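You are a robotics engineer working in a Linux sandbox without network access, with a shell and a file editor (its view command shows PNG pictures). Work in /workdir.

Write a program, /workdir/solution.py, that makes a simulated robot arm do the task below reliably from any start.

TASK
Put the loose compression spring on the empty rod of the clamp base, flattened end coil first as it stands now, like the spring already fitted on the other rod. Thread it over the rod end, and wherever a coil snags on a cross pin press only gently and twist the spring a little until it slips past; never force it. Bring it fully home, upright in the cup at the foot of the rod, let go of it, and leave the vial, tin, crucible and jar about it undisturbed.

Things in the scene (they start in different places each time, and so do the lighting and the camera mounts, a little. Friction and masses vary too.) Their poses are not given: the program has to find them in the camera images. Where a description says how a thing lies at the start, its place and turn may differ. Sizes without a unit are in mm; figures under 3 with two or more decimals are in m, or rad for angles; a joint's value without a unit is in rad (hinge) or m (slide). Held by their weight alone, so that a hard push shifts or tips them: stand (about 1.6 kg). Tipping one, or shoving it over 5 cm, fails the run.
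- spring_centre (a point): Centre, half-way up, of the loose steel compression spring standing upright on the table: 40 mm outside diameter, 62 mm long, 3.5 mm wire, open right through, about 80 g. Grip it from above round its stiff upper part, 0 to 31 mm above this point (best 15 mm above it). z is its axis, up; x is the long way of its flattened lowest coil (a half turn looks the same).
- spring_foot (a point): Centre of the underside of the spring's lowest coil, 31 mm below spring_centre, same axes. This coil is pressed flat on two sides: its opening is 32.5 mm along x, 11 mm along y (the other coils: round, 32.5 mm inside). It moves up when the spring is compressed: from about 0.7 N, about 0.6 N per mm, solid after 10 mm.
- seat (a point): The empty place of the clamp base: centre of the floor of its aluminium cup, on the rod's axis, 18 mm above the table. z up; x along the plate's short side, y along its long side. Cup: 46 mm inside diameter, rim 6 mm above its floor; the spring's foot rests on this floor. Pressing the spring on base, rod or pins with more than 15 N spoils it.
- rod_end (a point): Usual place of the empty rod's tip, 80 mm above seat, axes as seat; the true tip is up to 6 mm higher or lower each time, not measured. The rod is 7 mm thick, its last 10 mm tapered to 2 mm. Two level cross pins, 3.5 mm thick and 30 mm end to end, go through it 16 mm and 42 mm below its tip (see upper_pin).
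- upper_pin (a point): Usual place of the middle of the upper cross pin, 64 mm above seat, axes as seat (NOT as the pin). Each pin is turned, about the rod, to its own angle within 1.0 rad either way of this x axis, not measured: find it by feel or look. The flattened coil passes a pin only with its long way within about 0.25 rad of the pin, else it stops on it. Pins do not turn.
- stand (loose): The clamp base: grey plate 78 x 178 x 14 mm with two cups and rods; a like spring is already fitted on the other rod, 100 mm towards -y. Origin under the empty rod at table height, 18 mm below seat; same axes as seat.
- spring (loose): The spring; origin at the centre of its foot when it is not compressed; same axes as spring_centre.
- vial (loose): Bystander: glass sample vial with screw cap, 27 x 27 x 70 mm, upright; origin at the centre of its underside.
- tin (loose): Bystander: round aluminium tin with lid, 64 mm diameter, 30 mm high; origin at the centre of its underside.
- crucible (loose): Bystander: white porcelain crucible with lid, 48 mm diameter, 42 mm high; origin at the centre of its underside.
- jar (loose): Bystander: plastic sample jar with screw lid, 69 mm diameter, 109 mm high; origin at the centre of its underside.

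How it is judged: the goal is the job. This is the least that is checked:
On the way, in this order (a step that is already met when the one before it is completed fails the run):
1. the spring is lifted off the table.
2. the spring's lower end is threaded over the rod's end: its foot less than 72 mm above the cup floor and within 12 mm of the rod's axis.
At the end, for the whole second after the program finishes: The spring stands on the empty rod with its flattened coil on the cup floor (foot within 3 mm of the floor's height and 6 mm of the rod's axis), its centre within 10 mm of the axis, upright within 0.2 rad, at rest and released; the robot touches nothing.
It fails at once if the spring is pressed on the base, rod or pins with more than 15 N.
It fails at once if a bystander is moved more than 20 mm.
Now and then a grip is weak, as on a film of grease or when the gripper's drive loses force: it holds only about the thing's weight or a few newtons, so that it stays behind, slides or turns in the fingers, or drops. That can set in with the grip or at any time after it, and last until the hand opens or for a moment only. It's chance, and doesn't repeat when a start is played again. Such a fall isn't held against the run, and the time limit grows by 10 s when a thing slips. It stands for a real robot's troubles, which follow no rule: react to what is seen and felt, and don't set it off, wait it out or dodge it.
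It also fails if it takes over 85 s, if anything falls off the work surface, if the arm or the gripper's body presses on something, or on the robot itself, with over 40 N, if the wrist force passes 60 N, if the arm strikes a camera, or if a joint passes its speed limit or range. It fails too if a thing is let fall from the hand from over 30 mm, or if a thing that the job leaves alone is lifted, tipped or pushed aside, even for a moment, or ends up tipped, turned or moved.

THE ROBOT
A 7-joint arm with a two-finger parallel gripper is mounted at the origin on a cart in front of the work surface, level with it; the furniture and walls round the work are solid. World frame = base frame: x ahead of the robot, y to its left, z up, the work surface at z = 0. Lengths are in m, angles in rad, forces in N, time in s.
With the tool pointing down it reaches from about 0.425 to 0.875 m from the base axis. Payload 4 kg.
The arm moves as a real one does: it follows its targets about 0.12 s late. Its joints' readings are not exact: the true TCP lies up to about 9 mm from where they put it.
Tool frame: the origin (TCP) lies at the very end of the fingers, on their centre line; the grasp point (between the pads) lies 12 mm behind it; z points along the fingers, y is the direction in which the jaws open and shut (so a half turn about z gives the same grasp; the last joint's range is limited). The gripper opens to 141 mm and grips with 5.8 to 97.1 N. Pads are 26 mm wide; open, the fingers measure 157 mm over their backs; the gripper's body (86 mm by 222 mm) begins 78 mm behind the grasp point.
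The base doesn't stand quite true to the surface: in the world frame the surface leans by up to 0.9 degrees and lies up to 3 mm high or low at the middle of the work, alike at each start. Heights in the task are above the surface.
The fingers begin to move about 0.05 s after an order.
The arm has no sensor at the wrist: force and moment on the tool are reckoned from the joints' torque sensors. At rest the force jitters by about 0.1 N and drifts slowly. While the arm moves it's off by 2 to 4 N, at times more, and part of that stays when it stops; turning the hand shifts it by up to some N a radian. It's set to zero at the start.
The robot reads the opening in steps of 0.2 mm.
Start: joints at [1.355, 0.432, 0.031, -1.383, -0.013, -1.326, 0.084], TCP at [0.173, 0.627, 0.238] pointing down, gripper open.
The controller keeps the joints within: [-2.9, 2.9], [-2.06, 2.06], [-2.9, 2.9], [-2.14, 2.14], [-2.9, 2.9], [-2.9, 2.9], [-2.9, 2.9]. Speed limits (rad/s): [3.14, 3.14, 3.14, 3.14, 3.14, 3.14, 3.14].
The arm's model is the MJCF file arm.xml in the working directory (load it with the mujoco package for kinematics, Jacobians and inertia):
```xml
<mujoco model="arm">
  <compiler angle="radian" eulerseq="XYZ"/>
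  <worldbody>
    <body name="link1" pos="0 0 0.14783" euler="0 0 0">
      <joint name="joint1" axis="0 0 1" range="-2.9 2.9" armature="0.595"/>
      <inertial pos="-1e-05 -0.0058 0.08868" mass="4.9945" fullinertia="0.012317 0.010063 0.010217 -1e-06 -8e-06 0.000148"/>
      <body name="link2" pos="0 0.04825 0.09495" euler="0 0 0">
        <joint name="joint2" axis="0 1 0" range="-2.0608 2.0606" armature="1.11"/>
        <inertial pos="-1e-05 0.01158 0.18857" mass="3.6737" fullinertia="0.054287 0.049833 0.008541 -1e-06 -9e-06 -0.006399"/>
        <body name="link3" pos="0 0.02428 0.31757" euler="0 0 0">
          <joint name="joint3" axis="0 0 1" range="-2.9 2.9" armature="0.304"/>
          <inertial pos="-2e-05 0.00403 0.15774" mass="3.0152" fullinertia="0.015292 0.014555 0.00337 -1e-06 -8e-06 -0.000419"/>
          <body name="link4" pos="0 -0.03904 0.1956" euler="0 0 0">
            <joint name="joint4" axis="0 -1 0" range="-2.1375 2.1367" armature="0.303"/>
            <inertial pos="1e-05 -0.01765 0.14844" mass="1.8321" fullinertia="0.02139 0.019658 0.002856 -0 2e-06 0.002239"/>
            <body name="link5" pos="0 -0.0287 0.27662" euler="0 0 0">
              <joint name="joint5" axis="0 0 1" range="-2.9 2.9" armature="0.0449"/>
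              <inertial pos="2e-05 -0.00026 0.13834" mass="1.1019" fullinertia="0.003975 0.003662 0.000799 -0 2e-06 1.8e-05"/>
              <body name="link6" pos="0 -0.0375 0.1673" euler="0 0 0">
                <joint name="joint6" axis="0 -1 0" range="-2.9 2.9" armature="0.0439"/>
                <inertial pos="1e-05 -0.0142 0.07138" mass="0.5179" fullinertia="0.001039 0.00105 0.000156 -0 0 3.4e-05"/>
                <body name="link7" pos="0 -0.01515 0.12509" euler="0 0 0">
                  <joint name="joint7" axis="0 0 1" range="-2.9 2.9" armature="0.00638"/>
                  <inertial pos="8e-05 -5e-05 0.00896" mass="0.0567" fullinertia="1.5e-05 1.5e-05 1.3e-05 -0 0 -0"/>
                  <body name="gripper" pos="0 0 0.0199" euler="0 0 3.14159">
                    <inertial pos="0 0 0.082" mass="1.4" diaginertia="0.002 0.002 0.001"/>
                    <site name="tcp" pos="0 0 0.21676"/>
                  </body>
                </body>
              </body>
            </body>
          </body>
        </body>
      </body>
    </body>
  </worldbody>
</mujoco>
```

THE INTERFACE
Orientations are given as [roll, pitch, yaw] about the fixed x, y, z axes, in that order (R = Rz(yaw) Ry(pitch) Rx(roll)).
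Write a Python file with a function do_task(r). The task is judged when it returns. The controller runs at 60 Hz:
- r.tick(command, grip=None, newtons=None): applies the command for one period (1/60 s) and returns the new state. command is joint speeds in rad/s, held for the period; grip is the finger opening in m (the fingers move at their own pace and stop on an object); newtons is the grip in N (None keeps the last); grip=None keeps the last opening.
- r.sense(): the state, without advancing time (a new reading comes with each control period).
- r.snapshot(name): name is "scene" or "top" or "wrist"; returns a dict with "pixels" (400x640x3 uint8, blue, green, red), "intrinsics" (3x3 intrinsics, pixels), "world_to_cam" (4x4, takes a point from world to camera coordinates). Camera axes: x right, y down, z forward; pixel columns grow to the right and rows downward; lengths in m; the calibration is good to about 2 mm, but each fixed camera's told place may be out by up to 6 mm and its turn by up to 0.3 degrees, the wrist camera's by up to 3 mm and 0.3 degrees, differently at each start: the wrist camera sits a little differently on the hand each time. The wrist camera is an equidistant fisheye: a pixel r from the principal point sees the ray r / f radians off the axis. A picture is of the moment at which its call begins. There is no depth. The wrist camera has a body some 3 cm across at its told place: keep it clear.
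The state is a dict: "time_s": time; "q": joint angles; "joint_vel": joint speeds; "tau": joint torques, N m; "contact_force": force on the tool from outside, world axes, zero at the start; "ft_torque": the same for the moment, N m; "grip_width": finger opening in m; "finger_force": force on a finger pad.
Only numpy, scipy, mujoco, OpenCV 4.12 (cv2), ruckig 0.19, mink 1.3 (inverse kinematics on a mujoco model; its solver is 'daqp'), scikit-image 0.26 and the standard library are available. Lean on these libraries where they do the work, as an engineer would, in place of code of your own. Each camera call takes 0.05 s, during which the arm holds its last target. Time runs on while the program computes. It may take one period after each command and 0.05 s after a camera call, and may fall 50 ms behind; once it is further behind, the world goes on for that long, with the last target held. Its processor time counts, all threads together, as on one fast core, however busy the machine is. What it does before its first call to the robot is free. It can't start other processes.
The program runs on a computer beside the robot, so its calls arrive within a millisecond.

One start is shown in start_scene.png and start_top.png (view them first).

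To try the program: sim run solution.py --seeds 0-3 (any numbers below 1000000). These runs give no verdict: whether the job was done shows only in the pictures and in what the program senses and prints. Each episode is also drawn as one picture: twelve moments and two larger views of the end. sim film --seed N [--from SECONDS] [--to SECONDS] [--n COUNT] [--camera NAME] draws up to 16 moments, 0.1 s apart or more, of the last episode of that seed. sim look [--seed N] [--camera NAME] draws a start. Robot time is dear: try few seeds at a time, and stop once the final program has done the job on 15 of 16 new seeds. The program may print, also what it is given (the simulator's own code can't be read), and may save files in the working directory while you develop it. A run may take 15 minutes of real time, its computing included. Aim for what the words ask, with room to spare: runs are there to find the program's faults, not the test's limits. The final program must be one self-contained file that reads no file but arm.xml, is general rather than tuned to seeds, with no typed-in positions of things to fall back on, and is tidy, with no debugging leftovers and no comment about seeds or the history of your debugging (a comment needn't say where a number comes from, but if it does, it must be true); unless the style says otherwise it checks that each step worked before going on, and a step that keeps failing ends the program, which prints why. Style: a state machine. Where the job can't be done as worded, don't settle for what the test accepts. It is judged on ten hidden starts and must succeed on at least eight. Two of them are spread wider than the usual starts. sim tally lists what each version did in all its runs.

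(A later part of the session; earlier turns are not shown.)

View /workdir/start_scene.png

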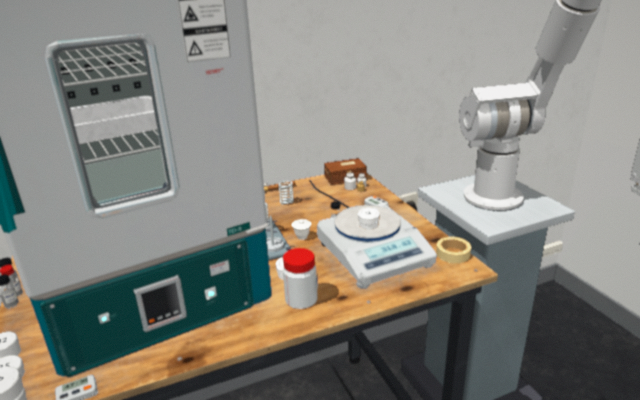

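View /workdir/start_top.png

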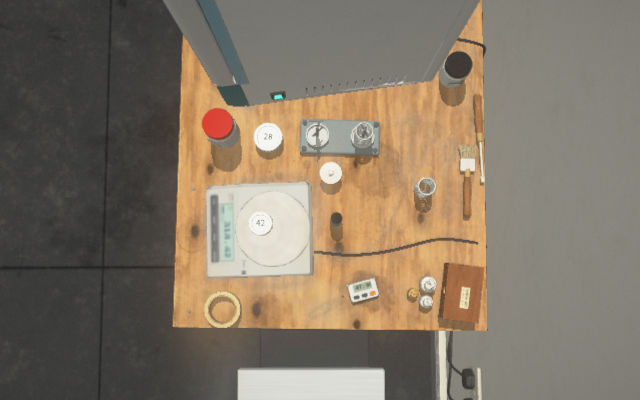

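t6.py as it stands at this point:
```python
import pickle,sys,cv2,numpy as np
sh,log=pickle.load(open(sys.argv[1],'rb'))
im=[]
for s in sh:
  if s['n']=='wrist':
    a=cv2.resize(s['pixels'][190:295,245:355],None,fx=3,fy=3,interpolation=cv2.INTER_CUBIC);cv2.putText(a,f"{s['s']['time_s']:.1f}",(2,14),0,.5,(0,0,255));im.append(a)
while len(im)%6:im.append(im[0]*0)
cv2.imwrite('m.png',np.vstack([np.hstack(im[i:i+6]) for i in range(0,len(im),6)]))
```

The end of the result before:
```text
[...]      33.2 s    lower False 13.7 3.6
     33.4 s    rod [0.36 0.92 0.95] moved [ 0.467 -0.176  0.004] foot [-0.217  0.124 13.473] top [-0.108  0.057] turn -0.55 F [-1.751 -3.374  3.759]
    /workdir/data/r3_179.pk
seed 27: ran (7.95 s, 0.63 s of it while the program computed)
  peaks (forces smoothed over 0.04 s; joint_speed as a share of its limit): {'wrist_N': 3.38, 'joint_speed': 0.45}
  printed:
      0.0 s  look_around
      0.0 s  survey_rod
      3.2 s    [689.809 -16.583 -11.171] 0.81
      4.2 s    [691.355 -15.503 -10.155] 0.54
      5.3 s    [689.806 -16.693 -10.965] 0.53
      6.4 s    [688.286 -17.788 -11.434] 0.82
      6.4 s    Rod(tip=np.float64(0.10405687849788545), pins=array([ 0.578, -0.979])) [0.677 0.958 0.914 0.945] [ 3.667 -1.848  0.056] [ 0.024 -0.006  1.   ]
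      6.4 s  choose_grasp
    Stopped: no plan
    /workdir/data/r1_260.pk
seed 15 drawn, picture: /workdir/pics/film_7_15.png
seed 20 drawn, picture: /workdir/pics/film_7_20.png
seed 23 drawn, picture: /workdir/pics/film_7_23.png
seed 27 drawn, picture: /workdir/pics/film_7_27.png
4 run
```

```bash
cd /workdir; cat > t9.py <<'E'
exec(open('solution.py').read())
import pickle,sys,glob
K=Kinematics();fs=sys.argv[1:]
im=np.full((len(fs)*360,1900,3),255,np.uint8)
for n,f in enumerate(fs):
    sh,log=pickle.load(open(f,'rb'));t=np.array([l[1]['time_s'] for l in log]);t0,t1=8,t[-1]
    x=(t-t0)/(t1-t0)*1900;y0=n*360+180
    for g in range(-4,5):cv2.line(im,(0,y0-g*40),(1900,y0-g*40),(200,200,200) if g else (0,0,0))
    P=np.array([K.tool(l[1]['q'])[:3,3] for l in log]);W=np.array([K.tool(l[0])[:3,3] for l in log]);W=np.roll(W,7,0);e=(P-W)*1e3
    F=np.array([l[1]['contact_force'][2] for l in log])
    for y,c,w in((e[:,0]*40,(255,0,0),1),(e[:,1]*40,(0,160,0),1),((F-np.median(F))*40,(0,0,255),2),(P[:,2]*2000-200,(120,120,120),1)):cv2.polylines(im,[np.c_[x,y0-np.clip(y,-175,175)].astype(np.int32)],False,c,w)
    for s in range(9,int(t1)+1):cv2.putText(im,str(s),(int((s-t0)/(t1-t0)*1900),y0-165),0,.5,(0,0,0))
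cv2.imwrite('m2.png',im)
E
python t9.py data/r4_611.pk data/r2_80.pk data/r3_179.pk; for f in r4_611 r2_80 r3_179; do python t6.py data/$f.pk; cp m.png m_$f.png; done; python -c "
import cv2,numpy as np
cv2.imwrite('m.png',np.vstack([cv2.imread(f'm_{f}.png')[315*k:315*(k+1)] for f,ks in(('r4_611',(1,3)),('r2_80',(1,2)),('r3_179',(2,3))) for k in ks]))"
```

View /workdir/m2.png

View /workdir/m.png

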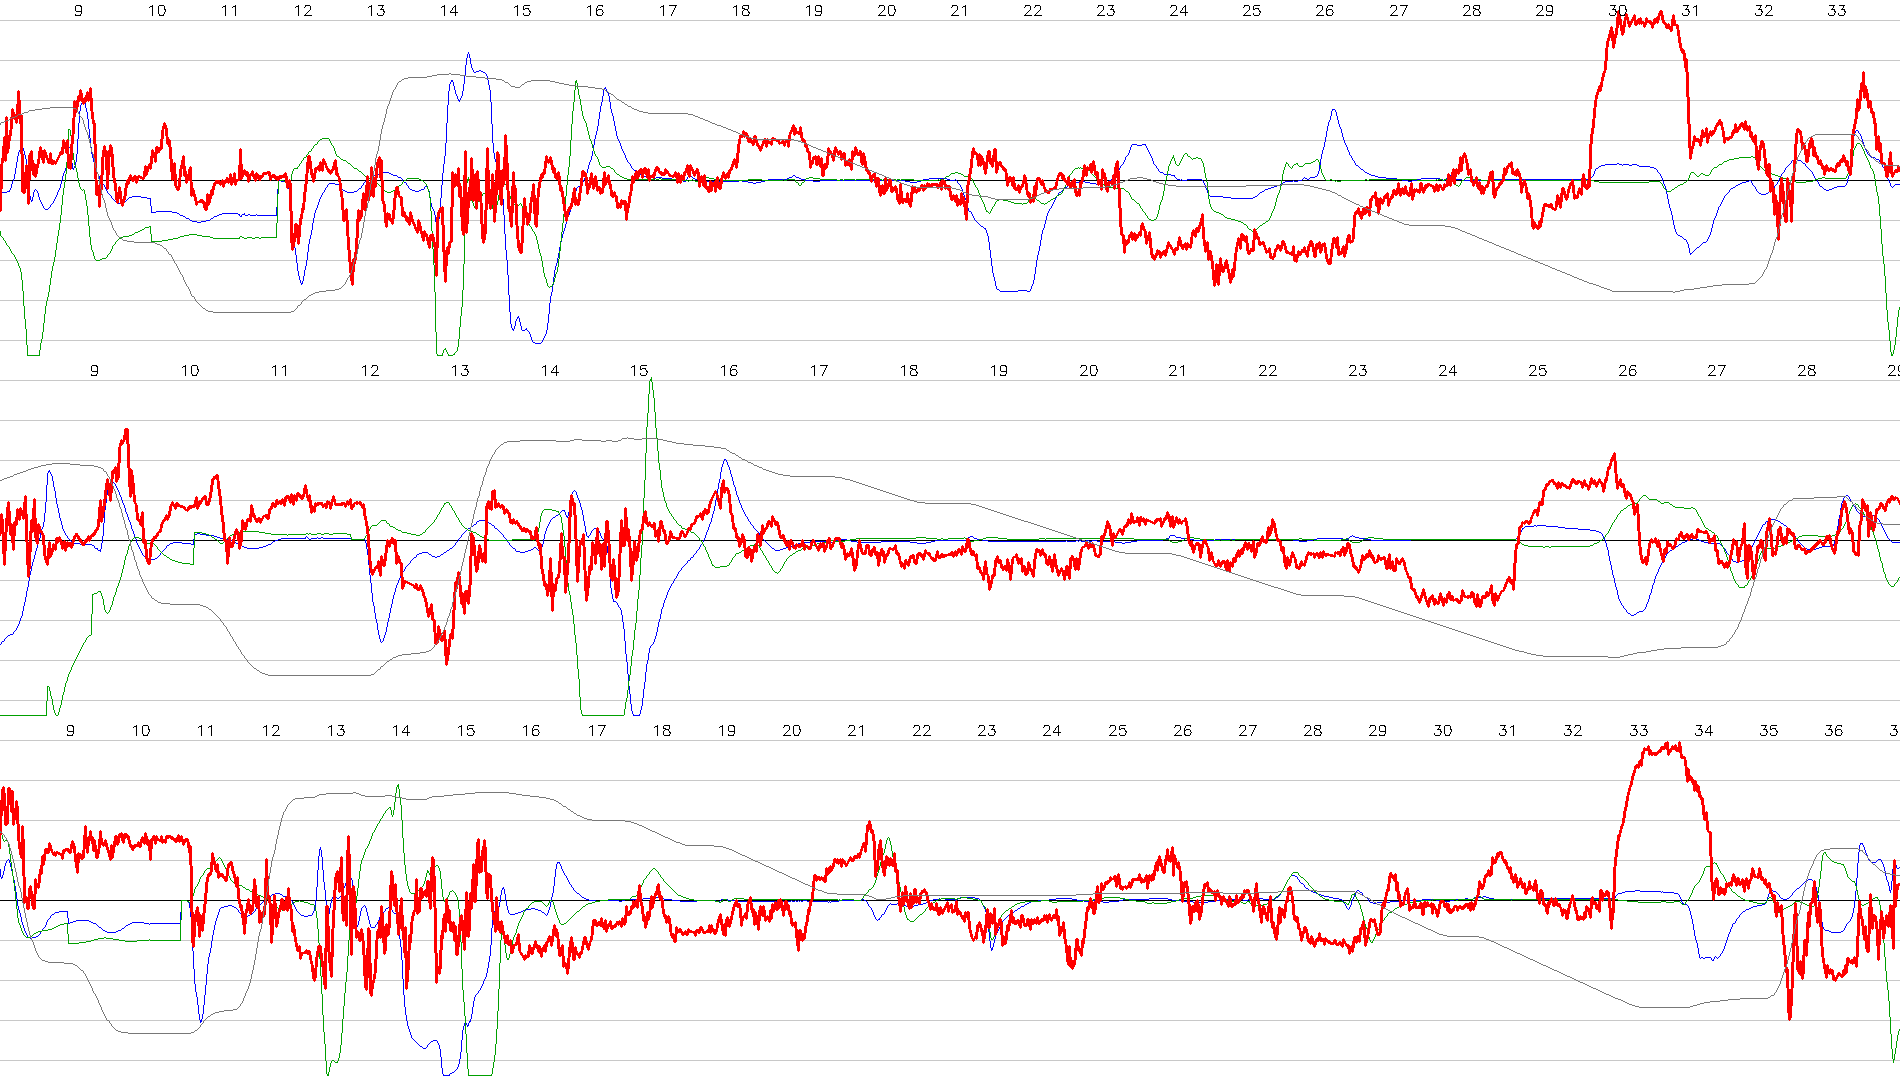

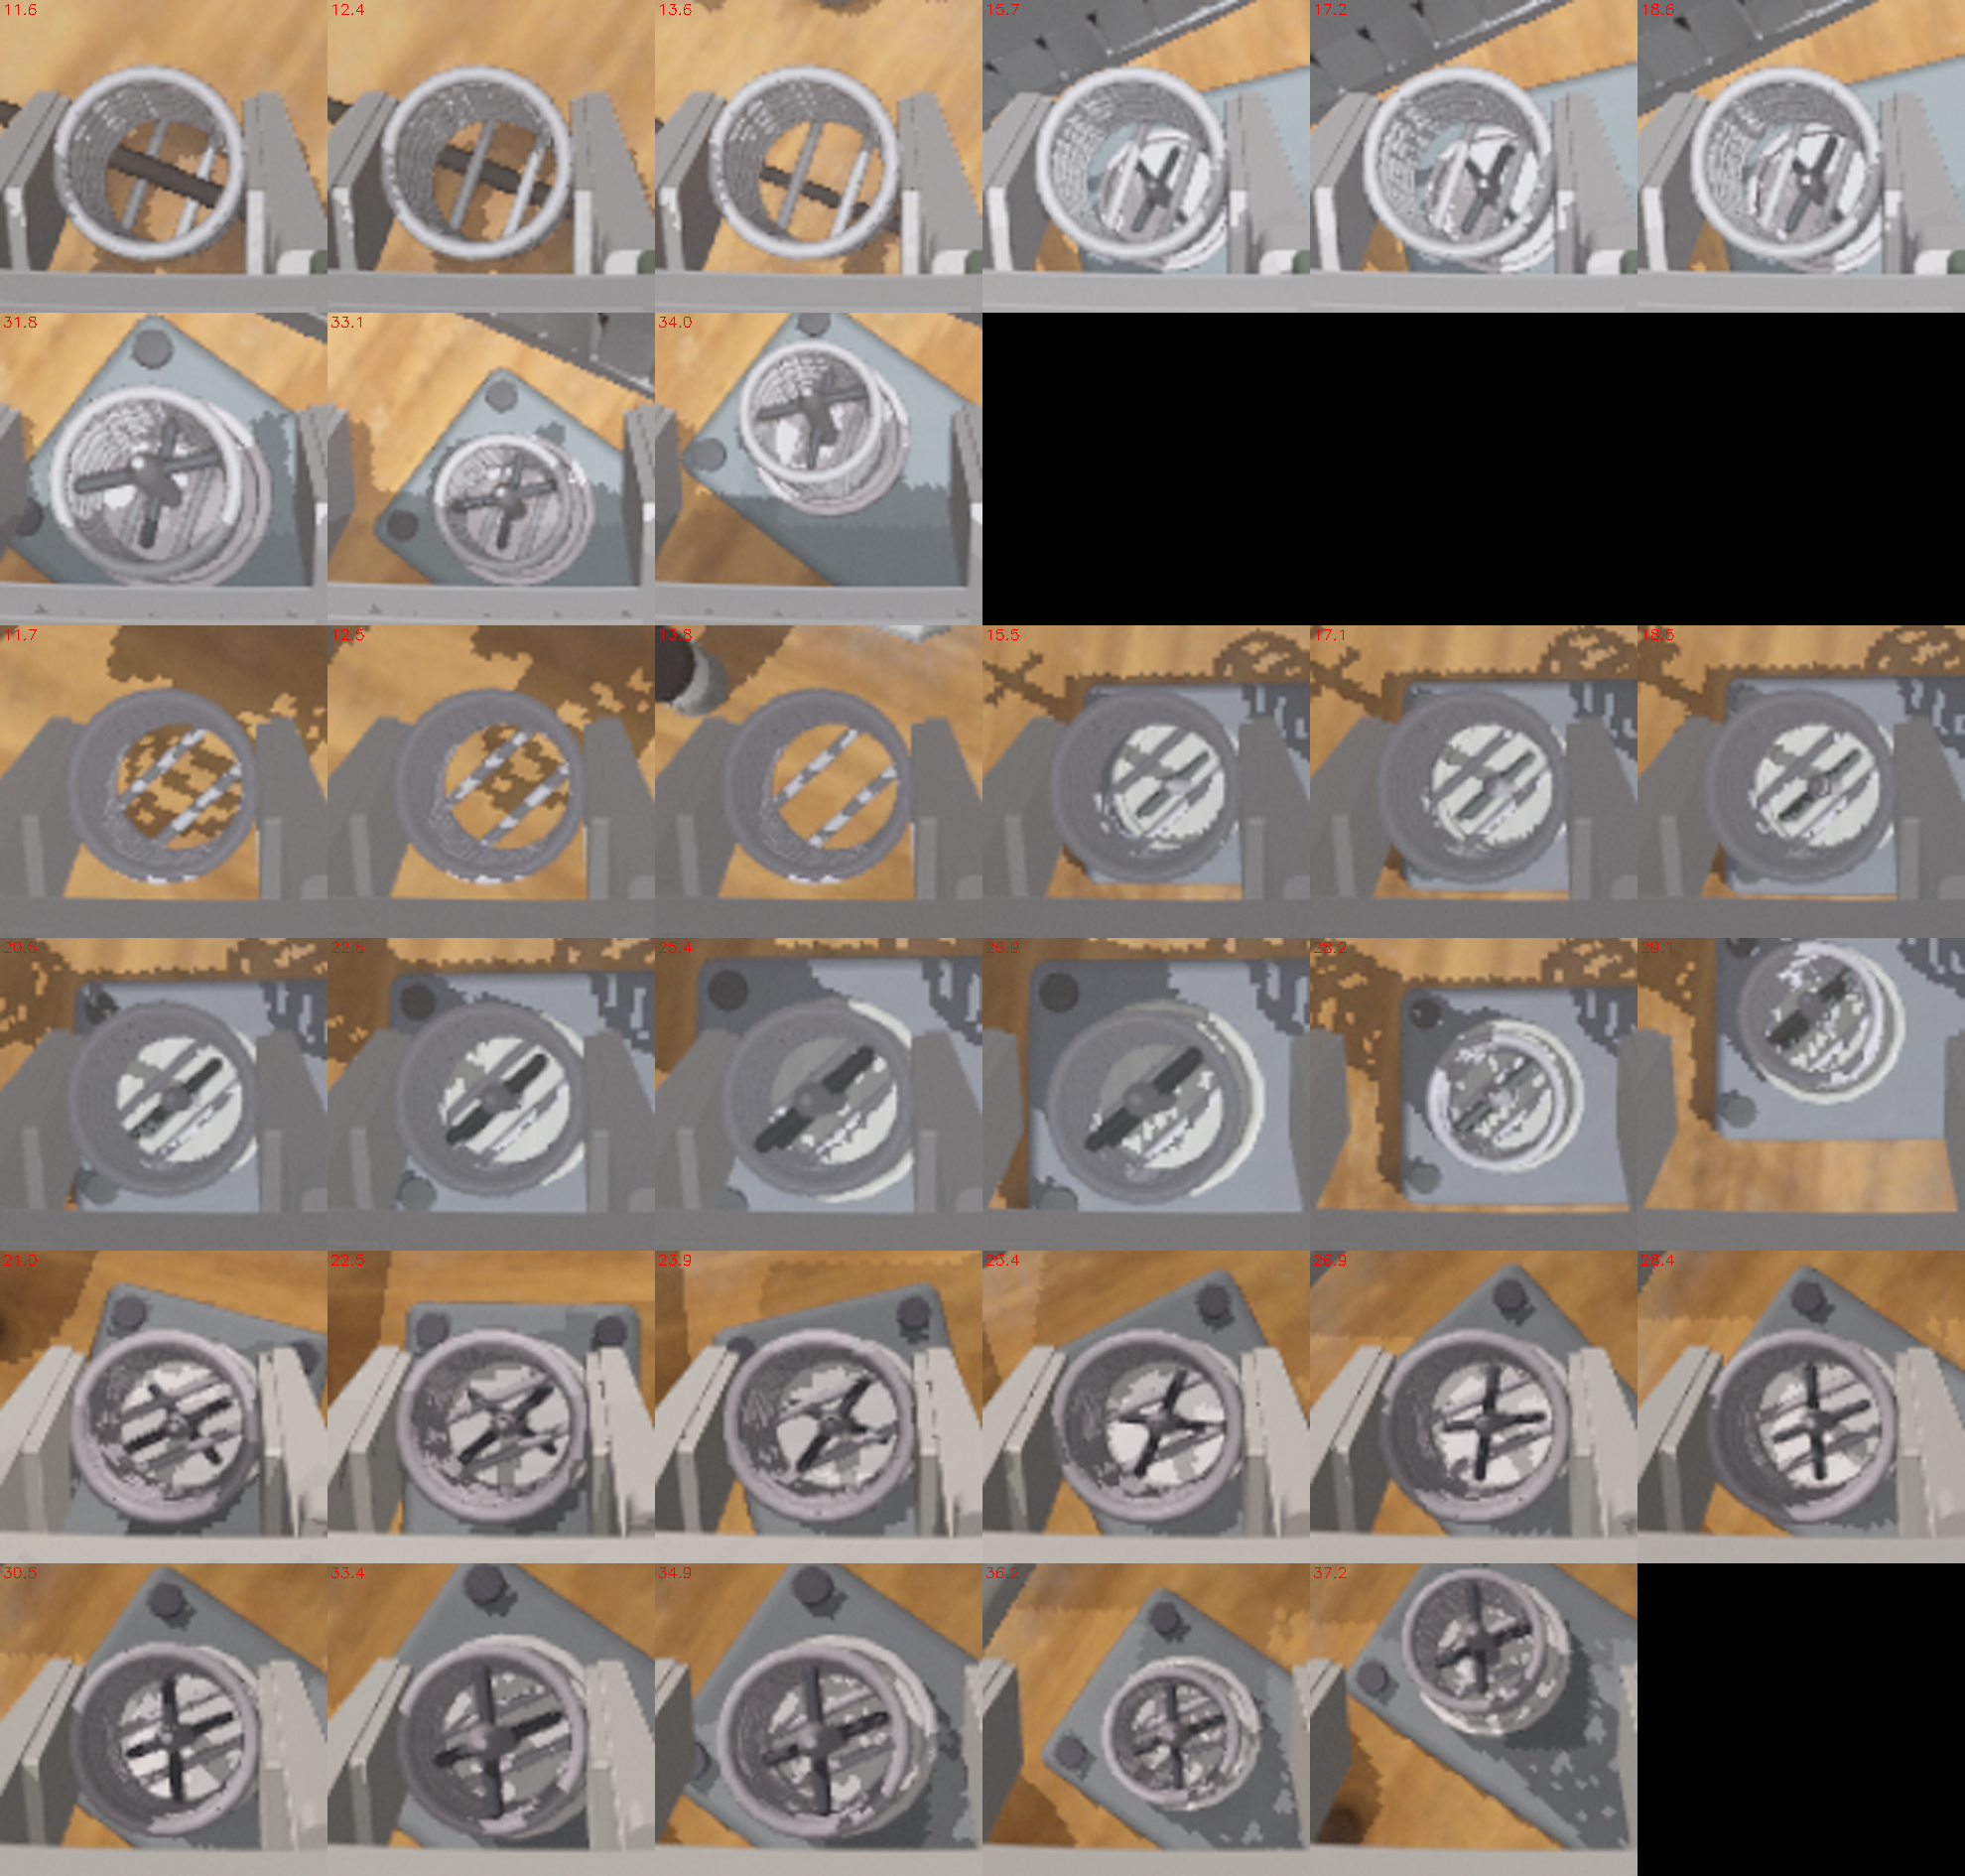

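```bash
cd /workdir; cat > t10.py <<'E'
exec(open('solution.py').read())
import pickle,sys,time
np.set_printoptions(precision=2,suppress=True,linewidth=190)
K=Kinematics()
sh,log=pickle.load(open('data/r1_260.pk','rb'))
b=BenchMap(View(sh[0],False));st=b.find_stand();sp,m=b.find_spring();room=Room(b,st,sp);print(room.walls,[(st[:2,3]-p)@n for p,n in room.walls],sp[:3,3],heading(sp))
rod=Rod(.104,np.array([.578,-.979]))
for turns,_ in pin_turns(rod):
  print(turns,[round(min(room.wall_gaps(st@on_axis(.07,t)@hand_on_spring(room.facing_wall()-heading(st)-turns.mean(),l))[0] for t in turns)*1e3) for l in LEANS])
# wall from wrist
for f in('r1_260','r4_611','r2_80'):
  sh,log=pickle.load(open(f'data/{f}.pk','rb'));b=BenchMap(View(sh[0],False));st=b.find_stand();w=b.find_walls(st)[0];o=[(st[:2,3]-w[0])@w[1]]
  for s in sh[1:5]:
    v=View(s,True);s2,_=locate_plate(v,s['job']['stand']);n=inv(st)[:2,:2]@w[1]
    d=np.arange(.03,.12,.0005);P=np.array([[[-n[0]*x+n[1]*y,-n[1]*x-n[0]*y,.016] for x in d] for y in np.arange(-.06,.061,.005)])
    wd=np.median(v.sample(v.wood,v.pixels(v.from_world@s2,P)),0);o.append(d[np.where(wd>.5)[0][-1]])
  print(f,np.array(o)*1e3)
ANG=ring(1,0,40).points
def ridge(view,T,shifts):
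    P=np.array([(COIL+k)*ANG for k in(-.0018,0,.0018)])+(0,0,LENGTH-WIRE)
    L=view.sample(view.light,view.pixels(T,P+shifts[:,None,None]))
    return (np.clip(L[:,1]-L[:,0],-.04,.04)+np.clip(L[:,1]-L[:,2],-.04,.04)).mean(1)/.08
def bars(view,T,turns):
    eye=inv(T)[:3,3];out=[]
    for t in turns:
        xs=np.arange(-.013,.0131,.0015);P=np.array([[[(x,y+k,WIRE) for x in xs] for y in(BAR,-BAR)] for k in(-.0027,-.0008,.0008,.0027)])
        L=view.sample(view.light,view.pixels(T@on_axis(0,t),P))
        out.append((np.minimum(abs(L[0]-L[1]),.15)+np.minimum(abs(L[2]-L[3]),.15)).mean()/.3)
    return np.array(out)
for f in('r0_773','r4_611','r2_80','r3_179'):
  sh,log=pickle.load(open(f'data/{f}.pk','rb'));print(f)
  for i,s in enumerate(sh):
    j=s['job']
    if j['held'] is None or i<8:continue
    v=View(s,True);v.from_world=j['mount']@v.from_world;T=v.from_world@K.tool(s['s']['q'])@j['held']
    t=time.process_time()
    if s['s']['grip_width']>.05:
        st,_=track_plate(v,j['stand'],.002);T=v.from_world@st@on_axis(SEAT,j['plan'][1][1]);zs=np.arange(-.006,.08,.002)
    else: zs=np.arange(-.024,.021,.002)
    S=np.array(list(itertools.product(np.arange(-.005,.0051,.001),np.arange(-.005,.0051,.001),zs)));sc=ridge(v,T,S);k=sc.argmax();far=np.abs(S[:,2]-S[k,2])>.008
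    tt=np.arange(-1.55,1.55,.05);bs=bars(v,T,tt)
    print(round(s['s']['time_s'],1),round(s['s']['grip_width'],3),S[k]*1e3,f'best {sc[k]:.2f} at0 {ridge(v,T,np.zeros((1,3)))[0]:.2f} far {sc[far].max():.2f} | bars {tt[bs.argmax()]:.2f} {bs.max():.2f} at0 {bs[31]:.2f} other {bs[abs(tt)>.2].max():.2f}  {time.process_time()-t:.2f}s')
E
OMP_NUM_THREADS=1 python t10.py
```

```text
[(array([ 0.75, -0.03]), array([-0.99, -0.13])), (array([ 0.55, -0.39]), array([0.01, 1.  ]))] [np.float64(0.05523525057597433), np.float64(0.36322978737535483)] [ 0.44 -0.27  0.  ] -0.010796326794897837
[ 0.54 -0.94] [-15, -22, -8, -2]
[ 0.45 -0.85] [-7, -14, 1, 7]
[0.62 2.12] [-16, -23, -9, -4]
[0.71 2.03] [-8, -15, -1, 6]
r1_260 [55.24 57.   56.5  56.   56.5 ]
r4_611 [54.81 56.   56.   55.5  56.5 ]
r2_80 [73.2 76.  75.  74.5 75.5]
r0_773
11.8 0.039 [0. 0. 0.] best 0.91 at0 0.91 far 0.63 | bars 0.00 0.90 at0 0.90 other 0.65  0.08s
12.9 0.039 [ 0.  0. -2.] best 0.88 at0 0.88 far 0.69 | bars 0.00 0.97 at0 0.97 other 0.68  0.08s
14.0 0.039 [ 0.  0. -4.] best 0.84 at0 0.84 far 0.73 | bars 0.00 0.93 at0 0.93 other 0.77  0.08s
15.1 0.039 [ 0.  0. -2.] best 0.84 at0 0.83 far 0.72 | bars -0.05 0.95 at0 0.94 other 0.79  0.07s
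16.6 0.039 [ 0.  0. -2.] best 0.84 at0 0.84 far 0.68 | bars -0.05 0.93 at0 0.91 other 0.83  0.08s
18.8 0.039 [ 0.  0. -4.] best 0.87 at0 0.85 far 0.77 | bars 0.00 0.91 at0 0.91 other 0.74  0.08s
19.5 0.039 [ 0.  0. -2.] best 0.79 at0 0.75 far 0.68 | bars 0.00 0.85 at0 0.85 other 0.69  0.08s
20.3 0.039 [ 0.  0. -2.] best 0.89 at0 0.88 far 0.69 | bars 0.00 0.84 at0 0.84 other 0.66  0.06s
21.0 0.039 [ 0.  0. -2.] best 0.91 at0 0.90 far 0.73 | bars 0.00 0.86 at0 0.86 other 0.70  0.05s
22.9 0.039 [ 0.  0. -2.] best 0.89 at0 0.88 far 0.64 | bars -0.05 0.82 at0 0.81 other 0.68  0.05s
25.7 0.039 [ 0.  0. -2.] best 0.81 at0 0.79 far 0.62 | bars 0.00 0.73 at0 0.73 other 0.59  0.05s
27.3 0.062 [ 0.  2. -4.] best 0.89 at0 -0.01 far 0.65 | bars -0.55 0.65 at0 0.46 other 0.65  0.15s
28.6 0.062 [ 1. -4. 32.] best 0.81 at0 0.23 far 0.64 | bars -0.35 0.68 at0 0.47 other 0.68  0.14s
29.7 0.062 [0. 1. 2.] best 0.69 at0 0.50 far 0.52 | bars 0.20 0.59 at0 0.53 other 0.59  0.15s
r4_611
12.4 0.039 [ 0.  0. -2.] best 1.00 at0 1.00 far 0.71 | bars 0.00 0.97 at0 0.97 other 0.73  0.07s
13.6 0.039 [0. 0. 0.] best 1.00 at0 1.00 far 0.66 | bars 0.00 0.79 at0 0.79 other 0.61  0.07s
15.7 0.039 [ 0.  0. -2.] best 0.90 at0 0.89 far 0.68 | bars 0.00 0.83 at0 0.83 other 0.74  0.07s
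17.2 0.039 [ 0.  0. -2.] best 0.91 at0 0.90 far 0.66 | bars 0.00 0.83 at0 0.83 other 0.77  0.07s
18.6 0.039 [0. 0. 0.] best 0.90 at0 0.90 far 0.51 | bars 0.00 0.87 at0 0.87 other 0.79  0.07s
20.8 0.039 [0. 0. 2.] best 0.92 at0 0.92 far 0.71 | bars 0.00 0.86 at0 0.86 other 0.78  0.07s
22.4 0.039 [ 0.  0. -2.] best 0.93 at0 0.92 far 0.64 | bars 0.05 0.72 at0 0.69 other 0.70  0.08s
24.0 0.039 [ 0.  0. -2.] best 0.89 at0 0.88 far 0.60 | bars -0.10 0.77 at0 0.71 other 0.70  0.07s
25.6 0.039 [ 0.  0. -2.] best 0.98 at0 0.98 far 0.61 | bars -0.35 0.76 at0 0.72 other 0.76  0.07s
27.6 0.039 [ 0.  0. -2.] best 1.00 at0 1.00 far 0.59 | bars -0.55 0.70 at0 0.69 other 0.70  0.07s
30.3 0.039 [ 0.  0. -2.] best 0.99 at0 0.98 far 0.60 | bars -0.10 0.67 at0 0.61 other 0.63  0.07s
31.8 0.062 [-1.  1. -4.] best 0.95 at0 0.15 far 0.81 | bars -0.10 0.66 at0 0.56 other 0.63  0.14s
33.1 0.062 [-1.  1. -6.] best 0.88 at0 0.14 far 0.73 | bars 0.15 0.61 at0 0.51 other 0.59  0.15s
34.0 0.062 [-1.  1. -2.] best 1.00 at0 0.38 far 0.63 | bars -0.35 0.62 at0 0.55 other 0.62  0.15s
r2_80
12.5 0.039 [ 0.  0. -2.] best 0.59 at0 0.53 far 0.48 | bars -0.05 0.84 at0 0.83 other 0.64  0.06s
13.8 0.039 [ 0. -2. 10.] best 0.47 at0 0.38 far 0.45 | bars 0.05 0.80 at0 0.77 other 0.50  0.08s
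15.5 0.039 [ 2. -3. 16.] best 0.54 at0 0.48 far 0.49 | bars 0.00 0.87 at0 0.87 other 0.73  0.07s
17.1 0.039 [ 3. -3. 20.] best 0.51 at0 0.42 far 0.48 | bars 0.05 0.87 at0 0.84 other 0.70  0.08s
18.5 0.039 [ 2. -2. 16.] best 0.55 at0 0.38 far 0.46 | bars 0.05 0.87 at0 0.85 other 0.73  0.08s
20.8 0.039 [ 3. -2. 18.] best 0.46 at0 0.35 far 0.44 | bars 0.00 0.87 at0 0.87 other 0.73  0.07s
22.8 0.039 [ 0. -2. 12.] best 0.55 at0 0.46 far 0.50 | bars 0.00 0.84 at0 0.84 other 0.74  0.05s
25.4 0.039 [ 2. -3. 18.] best 0.61 at0 0.56 far 0.56 | bars 0.05 0.74 at0 0.71 other 0.64  0.05s
26.9 0.062 [ 2. -3. 20.] best 0.58 at0 -0.06 far 0.53 | bars 0.00 0.75 at0 0.75 other 0.64  0.12s
28.2 0.062 [ 3. -3. 30.] best 0.91 at0 0.27 far 0.80 | bars 0.00 0.70 at0 0.70 other 0.69  0.09s
29.1 0.062 [-2. -2.  4.] best 0.83 at0 -0.00 far 0.61 | bars 0.80 0.69 at0 0.68 other 0.69  0.08s
r3_179
11.4 0.039 [ 0.  0. -2.] best 0.94 at0 0.91 far 0.49 | bars 0.00 0.72 at0 0.72 other 0.57  0.04s
12.6 0.039 [ 0.  0. -2.] best 0.90 at0 0.88 far 0.57 | bars 0.05 0.92 at0 0.87 other 0.65  0.04s
16.0 0.039 [0. 1. 0.] best 0.92 at0 0.69 far 0.52 | bars 0.00 0.90 at0 0.90 other 0.75  0.04s
17.4 0.039 [0. 1. 0.] best 0.93 at0 0.75 far 0.54 | bars 0.00 0.94 at0 0.94 other 0.80  0.04s
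18.8 0.039 [0. 1. 0.] best 0.92 at0 0.73 far 0.56 | bars 0.00 0.94 at0 0.94 other 0.84  0.04s
21.0 0.039 [0. 1. 0.] best 0.93 at0 0.66 far 0.52 | bars 0.00 0.97 at0 0.97 other 0.87  0.04s
22.5 0.039 [0. 1. 0.] best 0.99 at0 0.70 far 0.56 | bars 0.05 0.92 at0 0.89 other 0.87  0.04s
23.9 0.039 [0. 1. 0.] best 0.92 at0 0.65 far 0.56 | bars -0.05 0.90 at0 0.90 other 0.82  0.04s
25.4 0.039 [0. 1. 0.] best 0.92 at0 0.54 far 0.52 | bars 0.00 0.90 at0 0.90 other 0.80  0.04s
26.9 0.039 [0. 1. 0.] best 0.87 at0 0.45 far 0.55 | bars 0.20 0.92 at0 0.89 other 0.92  0.04s
28.4 0.039 [0. 1. 2.] best 0.85 at0 0.41 far 0.79 | bars 0.00 0.91 at0 0.91 other 0.85  0.05s
30.5 0.039 [0. 1. 2.] best 0.81 at0 0.42 far 0.74 | bars -0.05 0.90 at0 0.87 other 0.82  0.04s
33.4 0.039 [-1.  1. -4.] best 0.65 at0 0.33 far 0.62 | bars 0.00 0.90 at0 0.90 other 0.78  0.04s
34.9 0.062 [-2.  1.  0.] best 0.87 at0 -0.14 far 0.63 | bars 0.00 0.88 at0 0.88 other 0.84  0.09s
36.2 0.062 [-2.  1.  0.] best 0.84 at0 -0.05 far 0.77 | bars 0.00 0.84 at0 0.84 other 0.81  0.09s
37.2 0.062 [-2.  2. -6.] best 0.81 at0 -0.09 far 0.74 | bars 0.15 0.83 at0 0.81 other 0.83  0.09s
```

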